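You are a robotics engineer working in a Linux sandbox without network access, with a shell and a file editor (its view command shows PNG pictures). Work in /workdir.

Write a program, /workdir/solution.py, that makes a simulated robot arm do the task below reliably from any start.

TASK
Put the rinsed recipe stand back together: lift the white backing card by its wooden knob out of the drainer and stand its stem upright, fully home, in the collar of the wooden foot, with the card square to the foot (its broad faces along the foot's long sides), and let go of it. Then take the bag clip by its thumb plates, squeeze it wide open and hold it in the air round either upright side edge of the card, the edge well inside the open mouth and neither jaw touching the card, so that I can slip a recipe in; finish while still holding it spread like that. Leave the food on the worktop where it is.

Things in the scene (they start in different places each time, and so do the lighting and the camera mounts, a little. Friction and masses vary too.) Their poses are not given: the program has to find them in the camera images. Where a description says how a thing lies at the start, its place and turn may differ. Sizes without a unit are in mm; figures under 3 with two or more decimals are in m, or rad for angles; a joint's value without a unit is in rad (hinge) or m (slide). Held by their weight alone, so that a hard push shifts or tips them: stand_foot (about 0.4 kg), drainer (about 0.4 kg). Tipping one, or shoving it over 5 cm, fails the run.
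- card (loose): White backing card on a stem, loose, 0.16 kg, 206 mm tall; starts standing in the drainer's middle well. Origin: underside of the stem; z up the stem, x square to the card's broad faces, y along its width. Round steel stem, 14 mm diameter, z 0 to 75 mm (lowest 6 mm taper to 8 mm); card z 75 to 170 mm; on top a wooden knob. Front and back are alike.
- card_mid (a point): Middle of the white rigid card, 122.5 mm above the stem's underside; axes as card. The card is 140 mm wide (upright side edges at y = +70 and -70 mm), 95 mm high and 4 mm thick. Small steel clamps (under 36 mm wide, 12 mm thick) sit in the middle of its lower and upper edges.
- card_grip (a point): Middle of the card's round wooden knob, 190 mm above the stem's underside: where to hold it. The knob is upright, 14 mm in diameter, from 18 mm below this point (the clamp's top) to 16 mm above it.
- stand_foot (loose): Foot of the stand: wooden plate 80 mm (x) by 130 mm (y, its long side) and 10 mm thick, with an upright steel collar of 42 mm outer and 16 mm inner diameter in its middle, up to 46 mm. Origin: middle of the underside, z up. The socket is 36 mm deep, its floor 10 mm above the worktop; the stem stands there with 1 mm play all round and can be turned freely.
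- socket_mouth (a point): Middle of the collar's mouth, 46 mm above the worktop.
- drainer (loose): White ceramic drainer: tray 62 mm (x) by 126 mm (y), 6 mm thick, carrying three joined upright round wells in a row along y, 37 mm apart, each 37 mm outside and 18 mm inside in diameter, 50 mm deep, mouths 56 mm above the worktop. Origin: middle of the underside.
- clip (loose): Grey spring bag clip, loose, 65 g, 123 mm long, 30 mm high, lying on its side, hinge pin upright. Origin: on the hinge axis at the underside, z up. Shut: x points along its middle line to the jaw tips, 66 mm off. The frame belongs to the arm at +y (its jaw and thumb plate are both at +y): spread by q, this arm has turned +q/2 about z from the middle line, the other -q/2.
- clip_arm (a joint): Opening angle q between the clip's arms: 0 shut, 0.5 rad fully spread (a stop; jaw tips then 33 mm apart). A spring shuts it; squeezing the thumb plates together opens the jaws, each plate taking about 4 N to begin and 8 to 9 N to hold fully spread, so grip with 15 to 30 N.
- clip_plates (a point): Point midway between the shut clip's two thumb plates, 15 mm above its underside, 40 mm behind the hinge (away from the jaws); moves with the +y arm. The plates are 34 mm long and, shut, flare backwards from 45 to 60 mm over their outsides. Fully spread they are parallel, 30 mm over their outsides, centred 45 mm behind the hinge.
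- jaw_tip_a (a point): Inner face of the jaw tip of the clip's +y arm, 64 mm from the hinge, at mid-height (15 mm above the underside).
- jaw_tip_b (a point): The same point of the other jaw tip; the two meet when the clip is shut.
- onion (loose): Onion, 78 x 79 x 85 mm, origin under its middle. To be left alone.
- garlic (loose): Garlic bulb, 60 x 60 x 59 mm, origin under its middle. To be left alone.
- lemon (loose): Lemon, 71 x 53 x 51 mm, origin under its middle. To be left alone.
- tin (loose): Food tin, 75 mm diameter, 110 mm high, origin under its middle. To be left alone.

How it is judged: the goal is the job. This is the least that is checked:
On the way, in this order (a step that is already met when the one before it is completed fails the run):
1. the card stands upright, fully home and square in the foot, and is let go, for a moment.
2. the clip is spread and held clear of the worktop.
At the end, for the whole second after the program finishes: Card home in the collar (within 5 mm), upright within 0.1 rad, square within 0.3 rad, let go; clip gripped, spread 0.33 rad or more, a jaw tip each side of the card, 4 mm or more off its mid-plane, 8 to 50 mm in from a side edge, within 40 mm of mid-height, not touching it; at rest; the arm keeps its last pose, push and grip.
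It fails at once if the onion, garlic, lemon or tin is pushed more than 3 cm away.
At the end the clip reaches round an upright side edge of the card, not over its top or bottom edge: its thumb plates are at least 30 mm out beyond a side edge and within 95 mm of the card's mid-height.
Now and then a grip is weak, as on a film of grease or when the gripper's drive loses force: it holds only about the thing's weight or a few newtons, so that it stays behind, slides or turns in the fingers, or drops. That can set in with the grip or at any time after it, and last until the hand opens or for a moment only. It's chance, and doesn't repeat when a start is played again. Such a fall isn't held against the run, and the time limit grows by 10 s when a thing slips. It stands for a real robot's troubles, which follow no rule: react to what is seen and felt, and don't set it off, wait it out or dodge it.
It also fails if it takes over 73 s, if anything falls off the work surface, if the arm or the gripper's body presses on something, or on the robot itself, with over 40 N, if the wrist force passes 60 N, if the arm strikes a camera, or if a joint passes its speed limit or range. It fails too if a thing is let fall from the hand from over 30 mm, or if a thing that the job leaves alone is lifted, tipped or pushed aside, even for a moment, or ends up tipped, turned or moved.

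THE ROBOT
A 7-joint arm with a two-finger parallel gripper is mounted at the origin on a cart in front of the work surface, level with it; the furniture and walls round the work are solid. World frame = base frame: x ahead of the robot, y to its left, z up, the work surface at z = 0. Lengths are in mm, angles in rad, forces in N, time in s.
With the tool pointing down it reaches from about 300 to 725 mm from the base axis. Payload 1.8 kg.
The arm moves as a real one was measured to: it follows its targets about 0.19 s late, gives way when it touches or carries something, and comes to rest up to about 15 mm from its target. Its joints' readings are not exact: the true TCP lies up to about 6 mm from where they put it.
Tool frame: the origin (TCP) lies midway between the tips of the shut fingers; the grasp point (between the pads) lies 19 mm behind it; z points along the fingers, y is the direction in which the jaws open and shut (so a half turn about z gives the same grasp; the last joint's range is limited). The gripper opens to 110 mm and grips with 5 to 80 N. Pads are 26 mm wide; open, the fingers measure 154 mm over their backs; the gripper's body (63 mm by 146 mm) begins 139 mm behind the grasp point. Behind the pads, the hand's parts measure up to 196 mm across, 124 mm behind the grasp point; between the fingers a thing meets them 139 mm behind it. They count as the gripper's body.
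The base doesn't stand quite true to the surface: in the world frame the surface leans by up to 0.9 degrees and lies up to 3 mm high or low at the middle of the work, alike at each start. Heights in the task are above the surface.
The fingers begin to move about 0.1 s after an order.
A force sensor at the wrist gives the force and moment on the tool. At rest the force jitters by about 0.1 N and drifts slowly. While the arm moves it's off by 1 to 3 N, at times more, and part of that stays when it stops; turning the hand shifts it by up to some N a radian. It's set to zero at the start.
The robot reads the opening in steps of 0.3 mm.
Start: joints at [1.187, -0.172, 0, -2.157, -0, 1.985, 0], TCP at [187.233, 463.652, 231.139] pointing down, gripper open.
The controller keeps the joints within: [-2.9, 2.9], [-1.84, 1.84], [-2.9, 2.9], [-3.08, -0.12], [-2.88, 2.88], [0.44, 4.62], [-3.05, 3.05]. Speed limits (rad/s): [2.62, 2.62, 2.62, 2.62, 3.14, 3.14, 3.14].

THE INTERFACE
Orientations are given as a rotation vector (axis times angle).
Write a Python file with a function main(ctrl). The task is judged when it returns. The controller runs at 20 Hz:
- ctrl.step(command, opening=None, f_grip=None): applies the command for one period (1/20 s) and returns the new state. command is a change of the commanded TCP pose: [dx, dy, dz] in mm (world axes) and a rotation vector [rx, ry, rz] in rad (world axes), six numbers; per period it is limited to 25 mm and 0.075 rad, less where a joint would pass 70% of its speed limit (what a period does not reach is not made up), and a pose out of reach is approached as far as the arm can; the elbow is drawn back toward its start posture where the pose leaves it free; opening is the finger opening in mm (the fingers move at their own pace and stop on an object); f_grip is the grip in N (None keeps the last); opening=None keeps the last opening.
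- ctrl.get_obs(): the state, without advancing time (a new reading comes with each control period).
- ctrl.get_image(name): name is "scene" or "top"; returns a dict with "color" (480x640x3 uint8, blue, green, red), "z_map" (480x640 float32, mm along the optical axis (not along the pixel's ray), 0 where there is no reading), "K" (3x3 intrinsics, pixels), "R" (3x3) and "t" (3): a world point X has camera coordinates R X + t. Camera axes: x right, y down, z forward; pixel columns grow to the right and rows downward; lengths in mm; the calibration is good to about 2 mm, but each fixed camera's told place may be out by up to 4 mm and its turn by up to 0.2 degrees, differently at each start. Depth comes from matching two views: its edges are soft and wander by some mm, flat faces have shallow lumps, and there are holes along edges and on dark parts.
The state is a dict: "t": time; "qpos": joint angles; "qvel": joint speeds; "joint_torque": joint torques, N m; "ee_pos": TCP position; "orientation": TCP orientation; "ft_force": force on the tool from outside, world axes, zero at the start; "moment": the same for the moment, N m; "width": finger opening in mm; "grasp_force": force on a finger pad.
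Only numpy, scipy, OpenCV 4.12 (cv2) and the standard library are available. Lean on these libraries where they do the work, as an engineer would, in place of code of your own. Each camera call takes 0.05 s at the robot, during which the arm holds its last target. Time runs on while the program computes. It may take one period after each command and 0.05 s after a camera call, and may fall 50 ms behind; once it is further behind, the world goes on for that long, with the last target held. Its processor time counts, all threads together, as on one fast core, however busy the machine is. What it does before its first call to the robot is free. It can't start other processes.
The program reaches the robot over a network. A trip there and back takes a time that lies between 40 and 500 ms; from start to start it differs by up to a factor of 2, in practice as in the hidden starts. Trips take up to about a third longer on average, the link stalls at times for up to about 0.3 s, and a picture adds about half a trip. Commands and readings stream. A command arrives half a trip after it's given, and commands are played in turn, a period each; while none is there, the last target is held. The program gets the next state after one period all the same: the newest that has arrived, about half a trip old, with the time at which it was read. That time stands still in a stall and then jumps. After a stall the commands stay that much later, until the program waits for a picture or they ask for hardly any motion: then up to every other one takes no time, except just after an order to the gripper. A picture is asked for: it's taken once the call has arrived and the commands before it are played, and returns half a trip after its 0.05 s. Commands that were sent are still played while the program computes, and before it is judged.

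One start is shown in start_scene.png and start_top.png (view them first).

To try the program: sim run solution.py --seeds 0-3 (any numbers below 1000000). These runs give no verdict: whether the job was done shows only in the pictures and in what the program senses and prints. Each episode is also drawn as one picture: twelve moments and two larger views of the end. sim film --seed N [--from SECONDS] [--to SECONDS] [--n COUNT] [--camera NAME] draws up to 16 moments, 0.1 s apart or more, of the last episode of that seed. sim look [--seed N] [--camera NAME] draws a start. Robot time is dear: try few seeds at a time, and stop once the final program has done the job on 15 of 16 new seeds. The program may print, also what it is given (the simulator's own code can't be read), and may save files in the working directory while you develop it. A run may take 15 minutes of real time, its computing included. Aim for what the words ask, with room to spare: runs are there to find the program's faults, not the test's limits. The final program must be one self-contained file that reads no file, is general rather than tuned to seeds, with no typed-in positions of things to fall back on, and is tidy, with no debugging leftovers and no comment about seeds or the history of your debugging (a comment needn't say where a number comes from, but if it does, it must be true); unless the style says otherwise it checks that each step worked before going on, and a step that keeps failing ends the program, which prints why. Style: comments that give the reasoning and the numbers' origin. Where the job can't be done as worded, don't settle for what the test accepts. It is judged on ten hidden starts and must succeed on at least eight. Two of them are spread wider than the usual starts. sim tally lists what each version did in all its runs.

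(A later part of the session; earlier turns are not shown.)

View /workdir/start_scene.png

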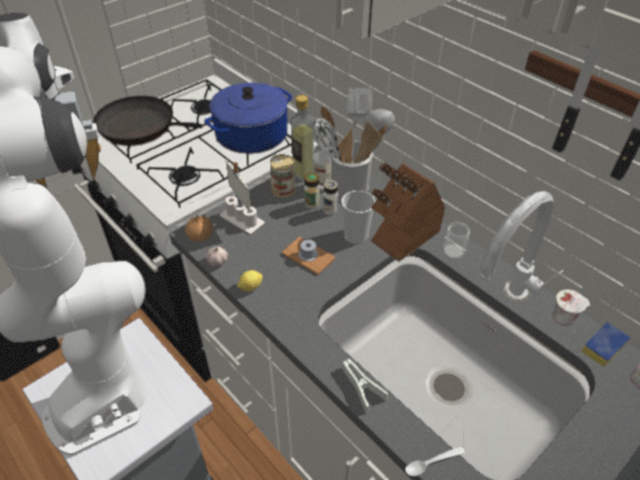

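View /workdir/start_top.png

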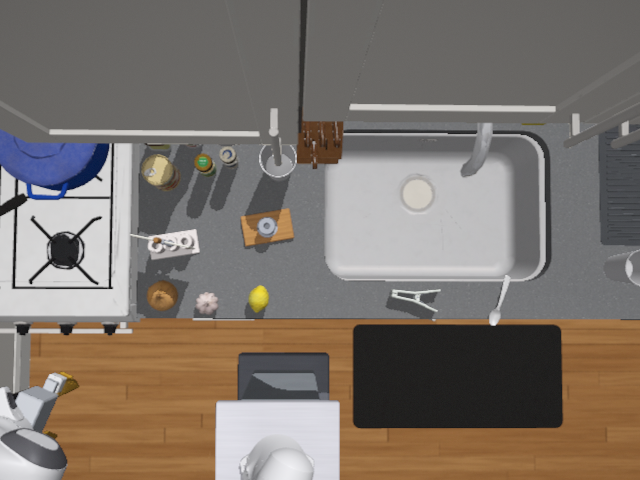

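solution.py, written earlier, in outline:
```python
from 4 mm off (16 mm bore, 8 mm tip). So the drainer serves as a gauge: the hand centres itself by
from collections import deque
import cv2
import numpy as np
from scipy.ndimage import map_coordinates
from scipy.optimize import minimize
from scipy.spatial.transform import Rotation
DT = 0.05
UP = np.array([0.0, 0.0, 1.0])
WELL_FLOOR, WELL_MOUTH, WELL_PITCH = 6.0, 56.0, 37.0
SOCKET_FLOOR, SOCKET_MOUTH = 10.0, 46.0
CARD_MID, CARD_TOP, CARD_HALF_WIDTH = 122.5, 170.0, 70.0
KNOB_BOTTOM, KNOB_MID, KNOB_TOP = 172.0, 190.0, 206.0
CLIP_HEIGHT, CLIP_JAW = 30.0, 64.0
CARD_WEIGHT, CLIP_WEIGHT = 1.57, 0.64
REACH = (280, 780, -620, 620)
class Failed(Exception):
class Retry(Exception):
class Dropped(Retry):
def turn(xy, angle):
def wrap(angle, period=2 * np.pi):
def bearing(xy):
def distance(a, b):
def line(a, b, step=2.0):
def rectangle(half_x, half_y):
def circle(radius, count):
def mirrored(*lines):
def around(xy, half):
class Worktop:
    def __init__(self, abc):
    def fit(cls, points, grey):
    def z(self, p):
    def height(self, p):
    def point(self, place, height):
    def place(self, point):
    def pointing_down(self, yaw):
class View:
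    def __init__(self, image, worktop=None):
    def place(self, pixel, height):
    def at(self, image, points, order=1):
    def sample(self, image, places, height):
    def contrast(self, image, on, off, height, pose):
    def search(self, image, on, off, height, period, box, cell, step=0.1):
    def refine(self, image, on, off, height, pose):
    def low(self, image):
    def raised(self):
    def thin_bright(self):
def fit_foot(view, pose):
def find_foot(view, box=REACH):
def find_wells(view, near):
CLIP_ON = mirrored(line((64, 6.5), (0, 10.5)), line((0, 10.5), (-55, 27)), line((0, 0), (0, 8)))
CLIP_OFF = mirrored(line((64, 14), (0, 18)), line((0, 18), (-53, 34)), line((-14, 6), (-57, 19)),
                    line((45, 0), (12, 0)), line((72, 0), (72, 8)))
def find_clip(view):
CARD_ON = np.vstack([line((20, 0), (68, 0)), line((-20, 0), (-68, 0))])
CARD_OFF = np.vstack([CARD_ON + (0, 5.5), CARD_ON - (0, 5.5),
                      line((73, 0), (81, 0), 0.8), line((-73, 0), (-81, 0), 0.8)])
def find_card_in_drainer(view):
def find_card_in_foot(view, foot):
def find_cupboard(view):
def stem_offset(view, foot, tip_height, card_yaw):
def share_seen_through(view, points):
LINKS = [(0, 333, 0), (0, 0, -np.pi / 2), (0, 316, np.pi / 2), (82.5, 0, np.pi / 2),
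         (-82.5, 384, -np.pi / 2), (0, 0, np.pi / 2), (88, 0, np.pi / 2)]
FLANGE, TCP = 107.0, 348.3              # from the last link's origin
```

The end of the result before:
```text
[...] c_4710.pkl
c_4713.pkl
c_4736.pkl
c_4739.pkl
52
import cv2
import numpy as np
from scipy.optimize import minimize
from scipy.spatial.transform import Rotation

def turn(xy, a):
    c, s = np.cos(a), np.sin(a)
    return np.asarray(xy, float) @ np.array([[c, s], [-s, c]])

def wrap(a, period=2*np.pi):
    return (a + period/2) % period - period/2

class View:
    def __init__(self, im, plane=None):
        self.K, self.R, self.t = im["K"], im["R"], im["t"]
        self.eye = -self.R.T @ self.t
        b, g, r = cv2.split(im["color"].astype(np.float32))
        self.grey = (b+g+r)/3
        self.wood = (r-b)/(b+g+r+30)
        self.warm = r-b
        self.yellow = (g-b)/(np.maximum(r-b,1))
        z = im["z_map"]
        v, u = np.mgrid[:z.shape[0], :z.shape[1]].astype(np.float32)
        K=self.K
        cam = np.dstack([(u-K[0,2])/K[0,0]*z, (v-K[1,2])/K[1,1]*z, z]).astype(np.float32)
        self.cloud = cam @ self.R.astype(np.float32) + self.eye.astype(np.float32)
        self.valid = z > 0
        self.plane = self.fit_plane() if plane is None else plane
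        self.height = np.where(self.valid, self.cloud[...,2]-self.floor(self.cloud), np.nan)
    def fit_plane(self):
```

```bash
cd /workdir && cat > t4.py <<'E'
import pickle,glob,time,numpy as np
import solution as N, v_prev as O
np.set_printoptions(suppress=True,precision=2)
def tops():
    for f in sorted(glob.glob('data/*.pkl')+glob.glob('logs/s*.pkl')):
        try: d=pickle.load(open(f,'rb'))
        except Exception: continue
        def walk(x,key=None):
            if isinstance(x,dict):
                if 'z_map' in x: yield x
                else:
                    for v in x.values(): yield from walk(v)
            elif isinstance(x,(list,tuple)):
                for v in x[:4]: yield from walk(v)
        for im in walk(d):
            if im['R'][2,2]<-0.9: yield f,im;break
n=0;worst=np.zeros(3);T=[0,0]
for f,im in tops():
    r=[]
    for k,M in enumerate((O,N)):
        v=M.View(im);t=time.process_time();foot=M.find_foot(v);clip=M.find_clip(v);kn=M.find_card_in_drainer(v)
        w=M.find_wells(v,kn) if kn is not None else None;T[k]+=time.process_time()-t
        r.append((foot,clip,None if w is None else w[1]))
    n+=1
    if any(x is None for q in r for x in q): print(f,r);continue
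    d=np.array([N.distance(a,b) for a,b in zip(*r)]);worst=np.maximum(worst,d)
    if d.max()>0.5: print(f,d)
print(n,worst,np.array(T)/n)
E
python3 t4.py
```

```text
86 [0. 0. 0.] [0.69 0.3 ]
```

```bash
cd /workdir && md5sum solution.py && sim run solution.py --seeds 4000-4007 2>&1 | sed 's/(forces smoothed.*limit)//' | grep -v 'printed:'
```

```text
f592632bd544fd74a7107c35cea1af15  solution.py
seed 4000: ran (34.38 s, 0.33 s of it while the program computed)
  peaks : {'wrist_N': 8.24, 'joint_speed': 0.36}
      8.6 s  card lifted
     18.1 s  stem in the socket at try 1, its tip 9.8 mm up
     21.3 s  card stands in the foot, 0.01 rad off square, leaning 0.00 rad
     28.8 s  clip spread, fingers 28.0 mm apart
     33.0 s  clip held round the card's edge, fingers 27.7 mm apart, hand 1.2 mm off its aim
seed 4001: ran (32.05 s, 0.34 s of it while the program computed)
  peaks : {'wrist_N': 9.35, 'joint_speed': 0.34}
      8.0 s  card lifted
     15.9 s  stem in the socket at try 1, its tip 10.3 mm up
     19.0 s  card stands in the foot, 0.00 rad off square, leaning 0.01 rad
     26.7 s  clip spread, fingers 28.0 mm apart
     30.7 s  clip held round the card's edge, fingers 28.0 mm apart, hand 0.8 mm off its aim
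seed 4002: ran (33.87 s, 0.38 s of it while the program computed)
  peaks : {'wrist_N': 8.6, 'joint_speed': 0.43}
      9.1 s  card lifted
     17.8 s  stem in the socket at try 1, its tip 10.2 mm up
     20.9 s  card stands in the foot, 0.00 rad off square, leaning 0.00 rad
     28.4 s  clip spread, fingers 27.7 mm apart
     32.5 s  clip held round the card's edge, fingers 27.7 mm apart, hand 0.5 mm off its aim
seed 4003: ran (35.28 s, 0.33 s of it while the program computed)
  peaks : {'wrist_N': 11.73, 'joint_speed': 0.43}
      8.8 s  card lifted
     17.7 s  stem in the socket at try 1, its tip 9.6 mm up
     21.1 s  card stands in the foot, 0.01 rad off square, leaning 0.01 rad
     29.1 s  clip spread, fingers 27.7 mm apart
     33.9 s  clip held round the card's edge, fingers 27.7 mm apart, hand 1.1 mm off its aim
seed 4004: ran (34.82 s, 0.34 s of it while the program computed)
  peaks : {'wrist_N': 8.69, 'joint_speed': 0.43}
      8.6 s  card lifted
     17.3 s  stem in the socket at try 1, its tip 9.3 mm up
     20.8 s  card stands in the foot, 0.02 rad off square, leaning 0.01 rad
     28.4 s  clip spread, fingers 28.3 mm apart
     33.5 s  clip held round the card's edge, fingers 28.3 mm apart, hand 0.5 mm off its aim
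seed 4005: ran (33.95 s, 0.33 s of it while the program computed)
  peaks : {'wrist_N': 8.83, 'joint_speed': 0.37}
      8.1 s  card lifted
     17.0 s  stem in the socket at try 1, its tip 10.3 mm up
     20.4 s  card stands in the foot, 0.01 rad off square, leaning 0.01 rad
     28.1 s  clip spread, fingers 28.0 mm apart
     32.6 s  clip held round the card's edge, fingers 28.0 mm apart, hand 0.9 mm off its aim
seed 4006: ran (54.77 s, 0.7 s of it while the program computed)
  peaks : {'wrist_N': 9.6, 'joint_speed': 0.38}
      7.1 s  the grip on the card is weak: it slid under a light push
     17.6 s  the grip on the card is weak: it slid under a light push
     29.2 s  card lifted
     38.3 s  stem in the socket at try 1, its tip 10.3 mm up
     41.6 s  card stands in the foot, 0.01 rad off square, leaning 0.00 rad
     49.4 s  clip spread, fingers 28.0 mm apart
     53.4 s  clip held round the card's edge, fingers 28.0 mm apart, hand 0.7 mm off its aim
seed 4007: ran (33.78 s, 0.38 s of it while the program computed)
  peaks : {'wrist_N': 8.99, 'joint_speed': 0.42}
      8.9 s  card lifted
     17.3 s  stem in the socket at try 1, its tip 10.6 mm up
     20.5 s  card stands in the foot, 0.01 rad off square, leaning 0.01 rad
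     28.1 s  clip spread, fingers 27.7 mm apart
     32.4 s  clip held round the card's edge, fingers 27.7 mm apart, hand 0.8 mm off its aim
seed 4000 drawn, picture: /workdir/pics/film_146_4000.png
seed 4001 drawn, picture: /workdir/pics/film_146_4001.png
seed 4002 drawn, picture: /workdir/pics/film_146_4002.png
seed 4003 drawn, picture: /workdir/pics/film_146_4003.png
seed 4004 drawn, picture: /workdir/pics/film_146_4004.png
seed 4005 drawn, picture: /workdir/pics/film_146_4005.png
seed 4006 drawn, picture: /workdir/pics/film_146_4006.png
seed 4007 drawn, picture: /workdir/pics/film_146_4007.png
8 run
```

```bash
cd /workdir && sim run solution.py --seeds 4008-4015 2>&1 | sed 's/(forces smoothed.*limit)//' | grep -v 'printed:\|drawn'; python3 - <<'E'
import cv2,glob,numpy as np
T=[]
for s in range(4000,4016):
    im=cv2.imread(sorted(glob.glob(f'pics/film_*_{s}.png'))[-1])
    a=cv2.resize(im[780:980,760:1000],(480,400),interpolation=cv2.INTER_CUBIC);cv2.putText(a,str(s),(5,20),0,.7,(0,255,255),2);T.append(a)
cv2.imwrite('m.png',np.vstack([np.hstack(T[i:i+4]) for i in range(0,16,4)]))
T=[]
for s in range(4000,4016):
    im=cv2.imread(sorted(glob.glob(f'pics/film_*_{s}.png'))[-1])
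    a=cv2.resize(im[810:990,130:400],(480,320),interpolation=cv2.INTER_CUBIC);cv2.putText(a,str(s),(5,20),0,.7,(0,255,255),2);T.append(a)
cv2.imwrite('m2.png',np.vstack([np.hstack(T[i:i+4]) for i in range(0,16,4)]))
E
sim tally | tail -25
```

View /workdir/m.png

View /workdir/m2.png

```text
seed 4008: ran (33.37 s, 0.38 s of it while the program computed)
  peaks : {'wrist_N': 11.03, 'joint_speed': 0.44}
      8.7 s  card lifted
     17.3 s  stem in the socket at try 1, its tip 10.3 mm up
     20.5 s  card stands in the foot, 0.01 rad off square, leaning 0.01 rad
     28.1 s  clip spread, fingers 27.7 mm apart
     32.0 s  clip held round the card's edge, fingers 27.7 mm apart, hand 0.6 mm off its aim
seed 4009: ran (33.37 s, 0.38 s of it while the program computed)
  peaks : {'wrist_N': 8.43, 'joint_speed': 0.44}
      8.5 s  card lifted
     16.9 s  stem in the socket at try 1, its tip 10.9 mm up
     20.1 s  card stands in the foot, 0.00 rad off square, leaning 0.00 rad
     27.4 s  clip spread, fingers 28.0 mm apart
     32.0 s  clip held round the card's edge, fingers 28.0 mm apart, hand 1.7 mm off its aim
seed 4010: ran (33.89 s, 0.33 s of it while the program computed)
  peaks : {'wrist_N': 8.63, 'joint_speed': 0.36}
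      8.8 s  card lifted
     17.9 s  stem in the socket at try 1, its tip 9.8 mm up
     21.1 s  card stands in the foot, 0.00 rad off square, leaning 0.00 rad
     28.6 s  clip spread, fingers 28.0 mm apart
     32.5 s  clip held round the card's edge, fingers 28.0 mm apart, hand 0.9 mm off its aim
seed 4011: ran (34.49 s, 0.39 s of it while the program computed)
  peaks : {'wrist_N': 8.82, 'joint_speed': 0.41}
      8.2 s  card lifted
     17.0 s  stem in the socket at try 1, its tip 8.9 mm up
     20.6 s  card stands in the foot, 0.01 rad off square, leaning 0.01 rad
     28.3 s  clip spread, fingers 28.0 mm apart
     33.1 s  clip held round the card's edge, fingers 28.0 mm apart, hand 0.4 mm off its aim
seed 4012: ran (35.07 s, 0.37 s of it while the program computed)
  peaks : {'wrist_N': 8.84, 'joint_speed': 0.42}
      8.5 s  card lifted
     17.4 s  stem in the socket at try 1, its tip 9.6 mm up
     21.0 s  card stands in the foot, 0.01 rad off square, leaning 0.01 rad
     28.7 s  clip spread, fingers 28.9 mm apart
     33.7 s  clip held round the card's edge, fingers 28.9 mm apart, hand 0.6 mm off its aim
seed 4013: ran (34.36 s, 0.33 s of it while the program computed)
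  peaks : {'wrist_N': 9.01, 'joint_speed': 0.39}
      9.0 s  card lifted
     17.4 s  stem in the socket at try 1, its tip 11.0 mm up
     20.5 s  card stands in the foot, 0.00 rad off square, leaning 0.01 rad
     28.1 s  clip spread, fingers 28.0 mm apart
     33.0 s  clip held round the card's edge, fingers 28.0 mm apart, hand 1.3 mm off its aim
seed 4014: ran (34.51 s, 0.33 s of it while the program computed)
  peaks : {'wrist_N': 8.34, 'joint_speed': 0.4}
      8.6 s  card lifted
     17.1 s  stem in the socket at try 1, its tip 11.0 mm up
     20.5 s  card stands in the foot, 0.01 rad off square, leaning 0.01 rad
     28.0 s  clip spread, fingers 28.0 mm apart
     33.2 s  clip held round the card's edge, fingers 28.0 mm apart, hand 1.2 mm off its aim
seed 4015: ran (34.47 s, 0.39 s of it while the program computed)
  peaks : {'wrist_N': 9.04, 'joint_speed': 0.39}
      7.9 s  card lifted
     16.8 s  stem in the socket at try 1, its tip 11.7 mm up
     20.3 s  card stands in the foot, 0.00 rad off square, leaning 0.00 rad
     27.9 s  clip spread, fingers 27.7 mm apart
     33.1 s  clip held round the card's edge, fingers 27.7 mm apart, hand 1.1 mm off its aim
8 run
versions 1-46: 120 runs
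version 47, dev_2005.py: 1 runs, on seeds 2005; peak wrist force 14 N, highest fall 0 mm, largest shift of a thing to be left alone 0 mm
version 48, dev_26.py: 1 runs, on seeds 26; peak wrist force 10 N, highest fall 0 mm, largest shift of a thing to be left alone 0 mm
version 49, dev_147.py: 1 runs, on seeds 147; peak wrist force 8 N, highest fall 0 mm, largest shift of a thing to be left alone 0 mm
version 50, dev_2003.py: 1 runs, on seeds 2003; peak wrist force 8 N, highest fall 0 mm, largest shift of a thing to be left alone 0 mm
version 51, dev_147.py: 1 runs, on seeds 147; peak wrist force 8 N, highest fall 0 mm, largest shift of a thing to be left alone 0 mm
version 52, dev_0.py: 1 runs, on seeds 0; peak wrist force 12 N, highest fall 0 mm, largest shift of a thing to be left alone 0 mm
version 53, dev_28.py: 1 runs, on seeds 28; peak wrist force 10 N, highest fall 0 mm, largest shift of a thing to be left alone 0 mm
version 54, dev_2003.py: 1 runs, on seeds 2003; peak wrist force 10 N, highest fall 0 mm, largest shift of a thing to be left alone 0 mm
version 55, dev_0.py: 1 runs, on seeds 0; peak wrist force 12 N, highest fall 0 mm, largest shift of a thing to be left alone 0 mm
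version 56, solution.py: 8 runs, on seeds 3000-3007; peak wrist force 12 N, highest fall 0 mm, largest shift of a thing to be left alone 0 mm
version 57, dev_3004.py: 1 runs, on seeds 3004; peak wrist force 9 N, highest fall 0 mm, largest shift of a thing to be left alone 0 mm
version 58, solution.py as it stands: 16 runs, on seeds 4000-4015; peak wrist force 12 N, highest fall 0 mm, largest shift of a thing to be left alone 0 mm
```

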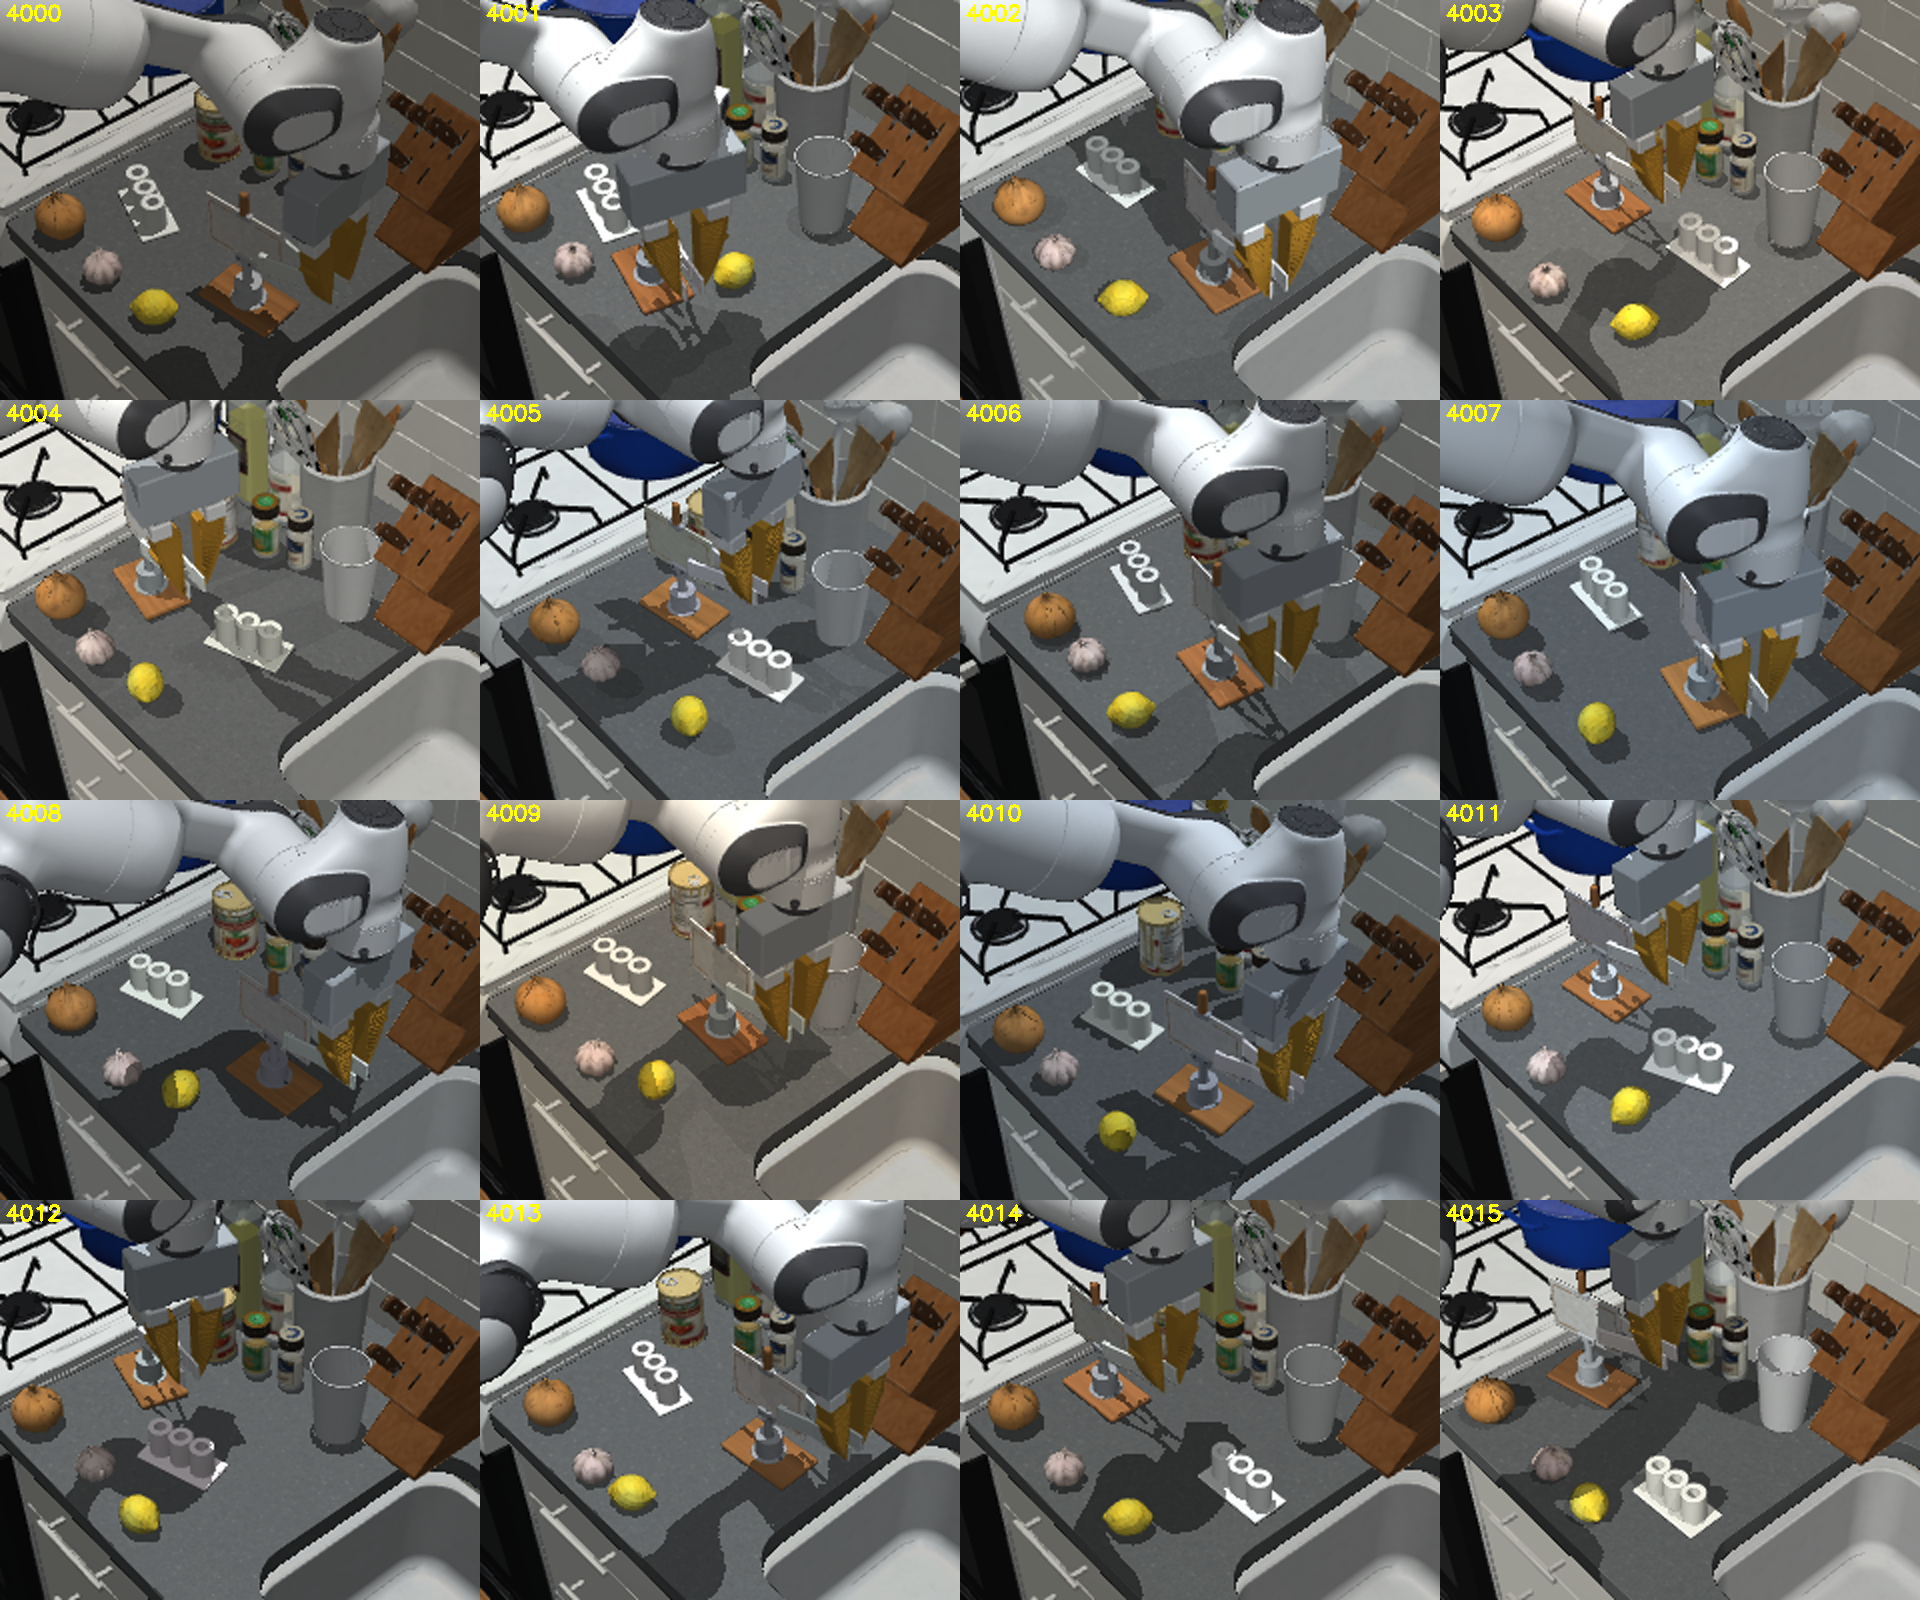

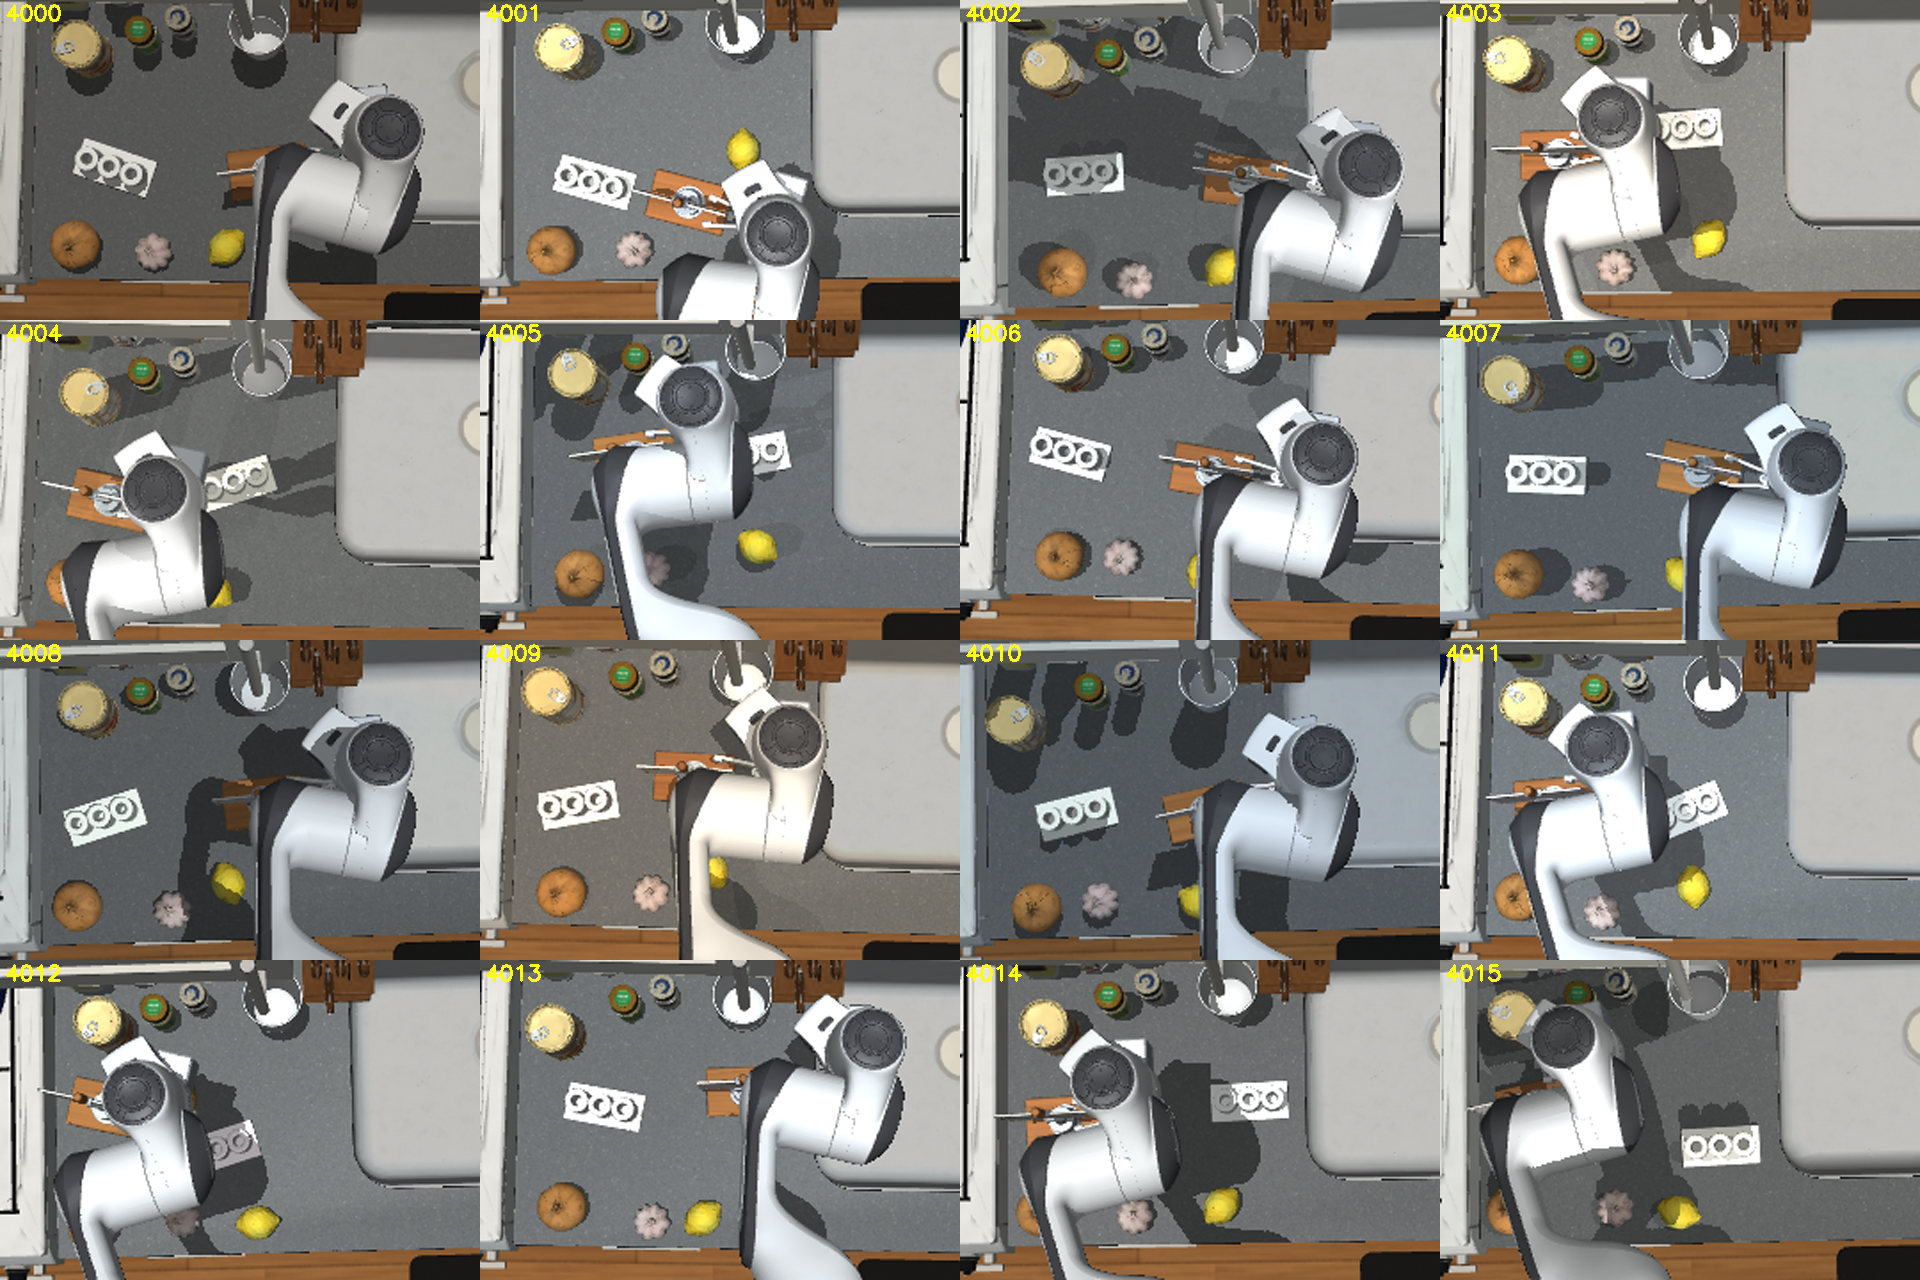

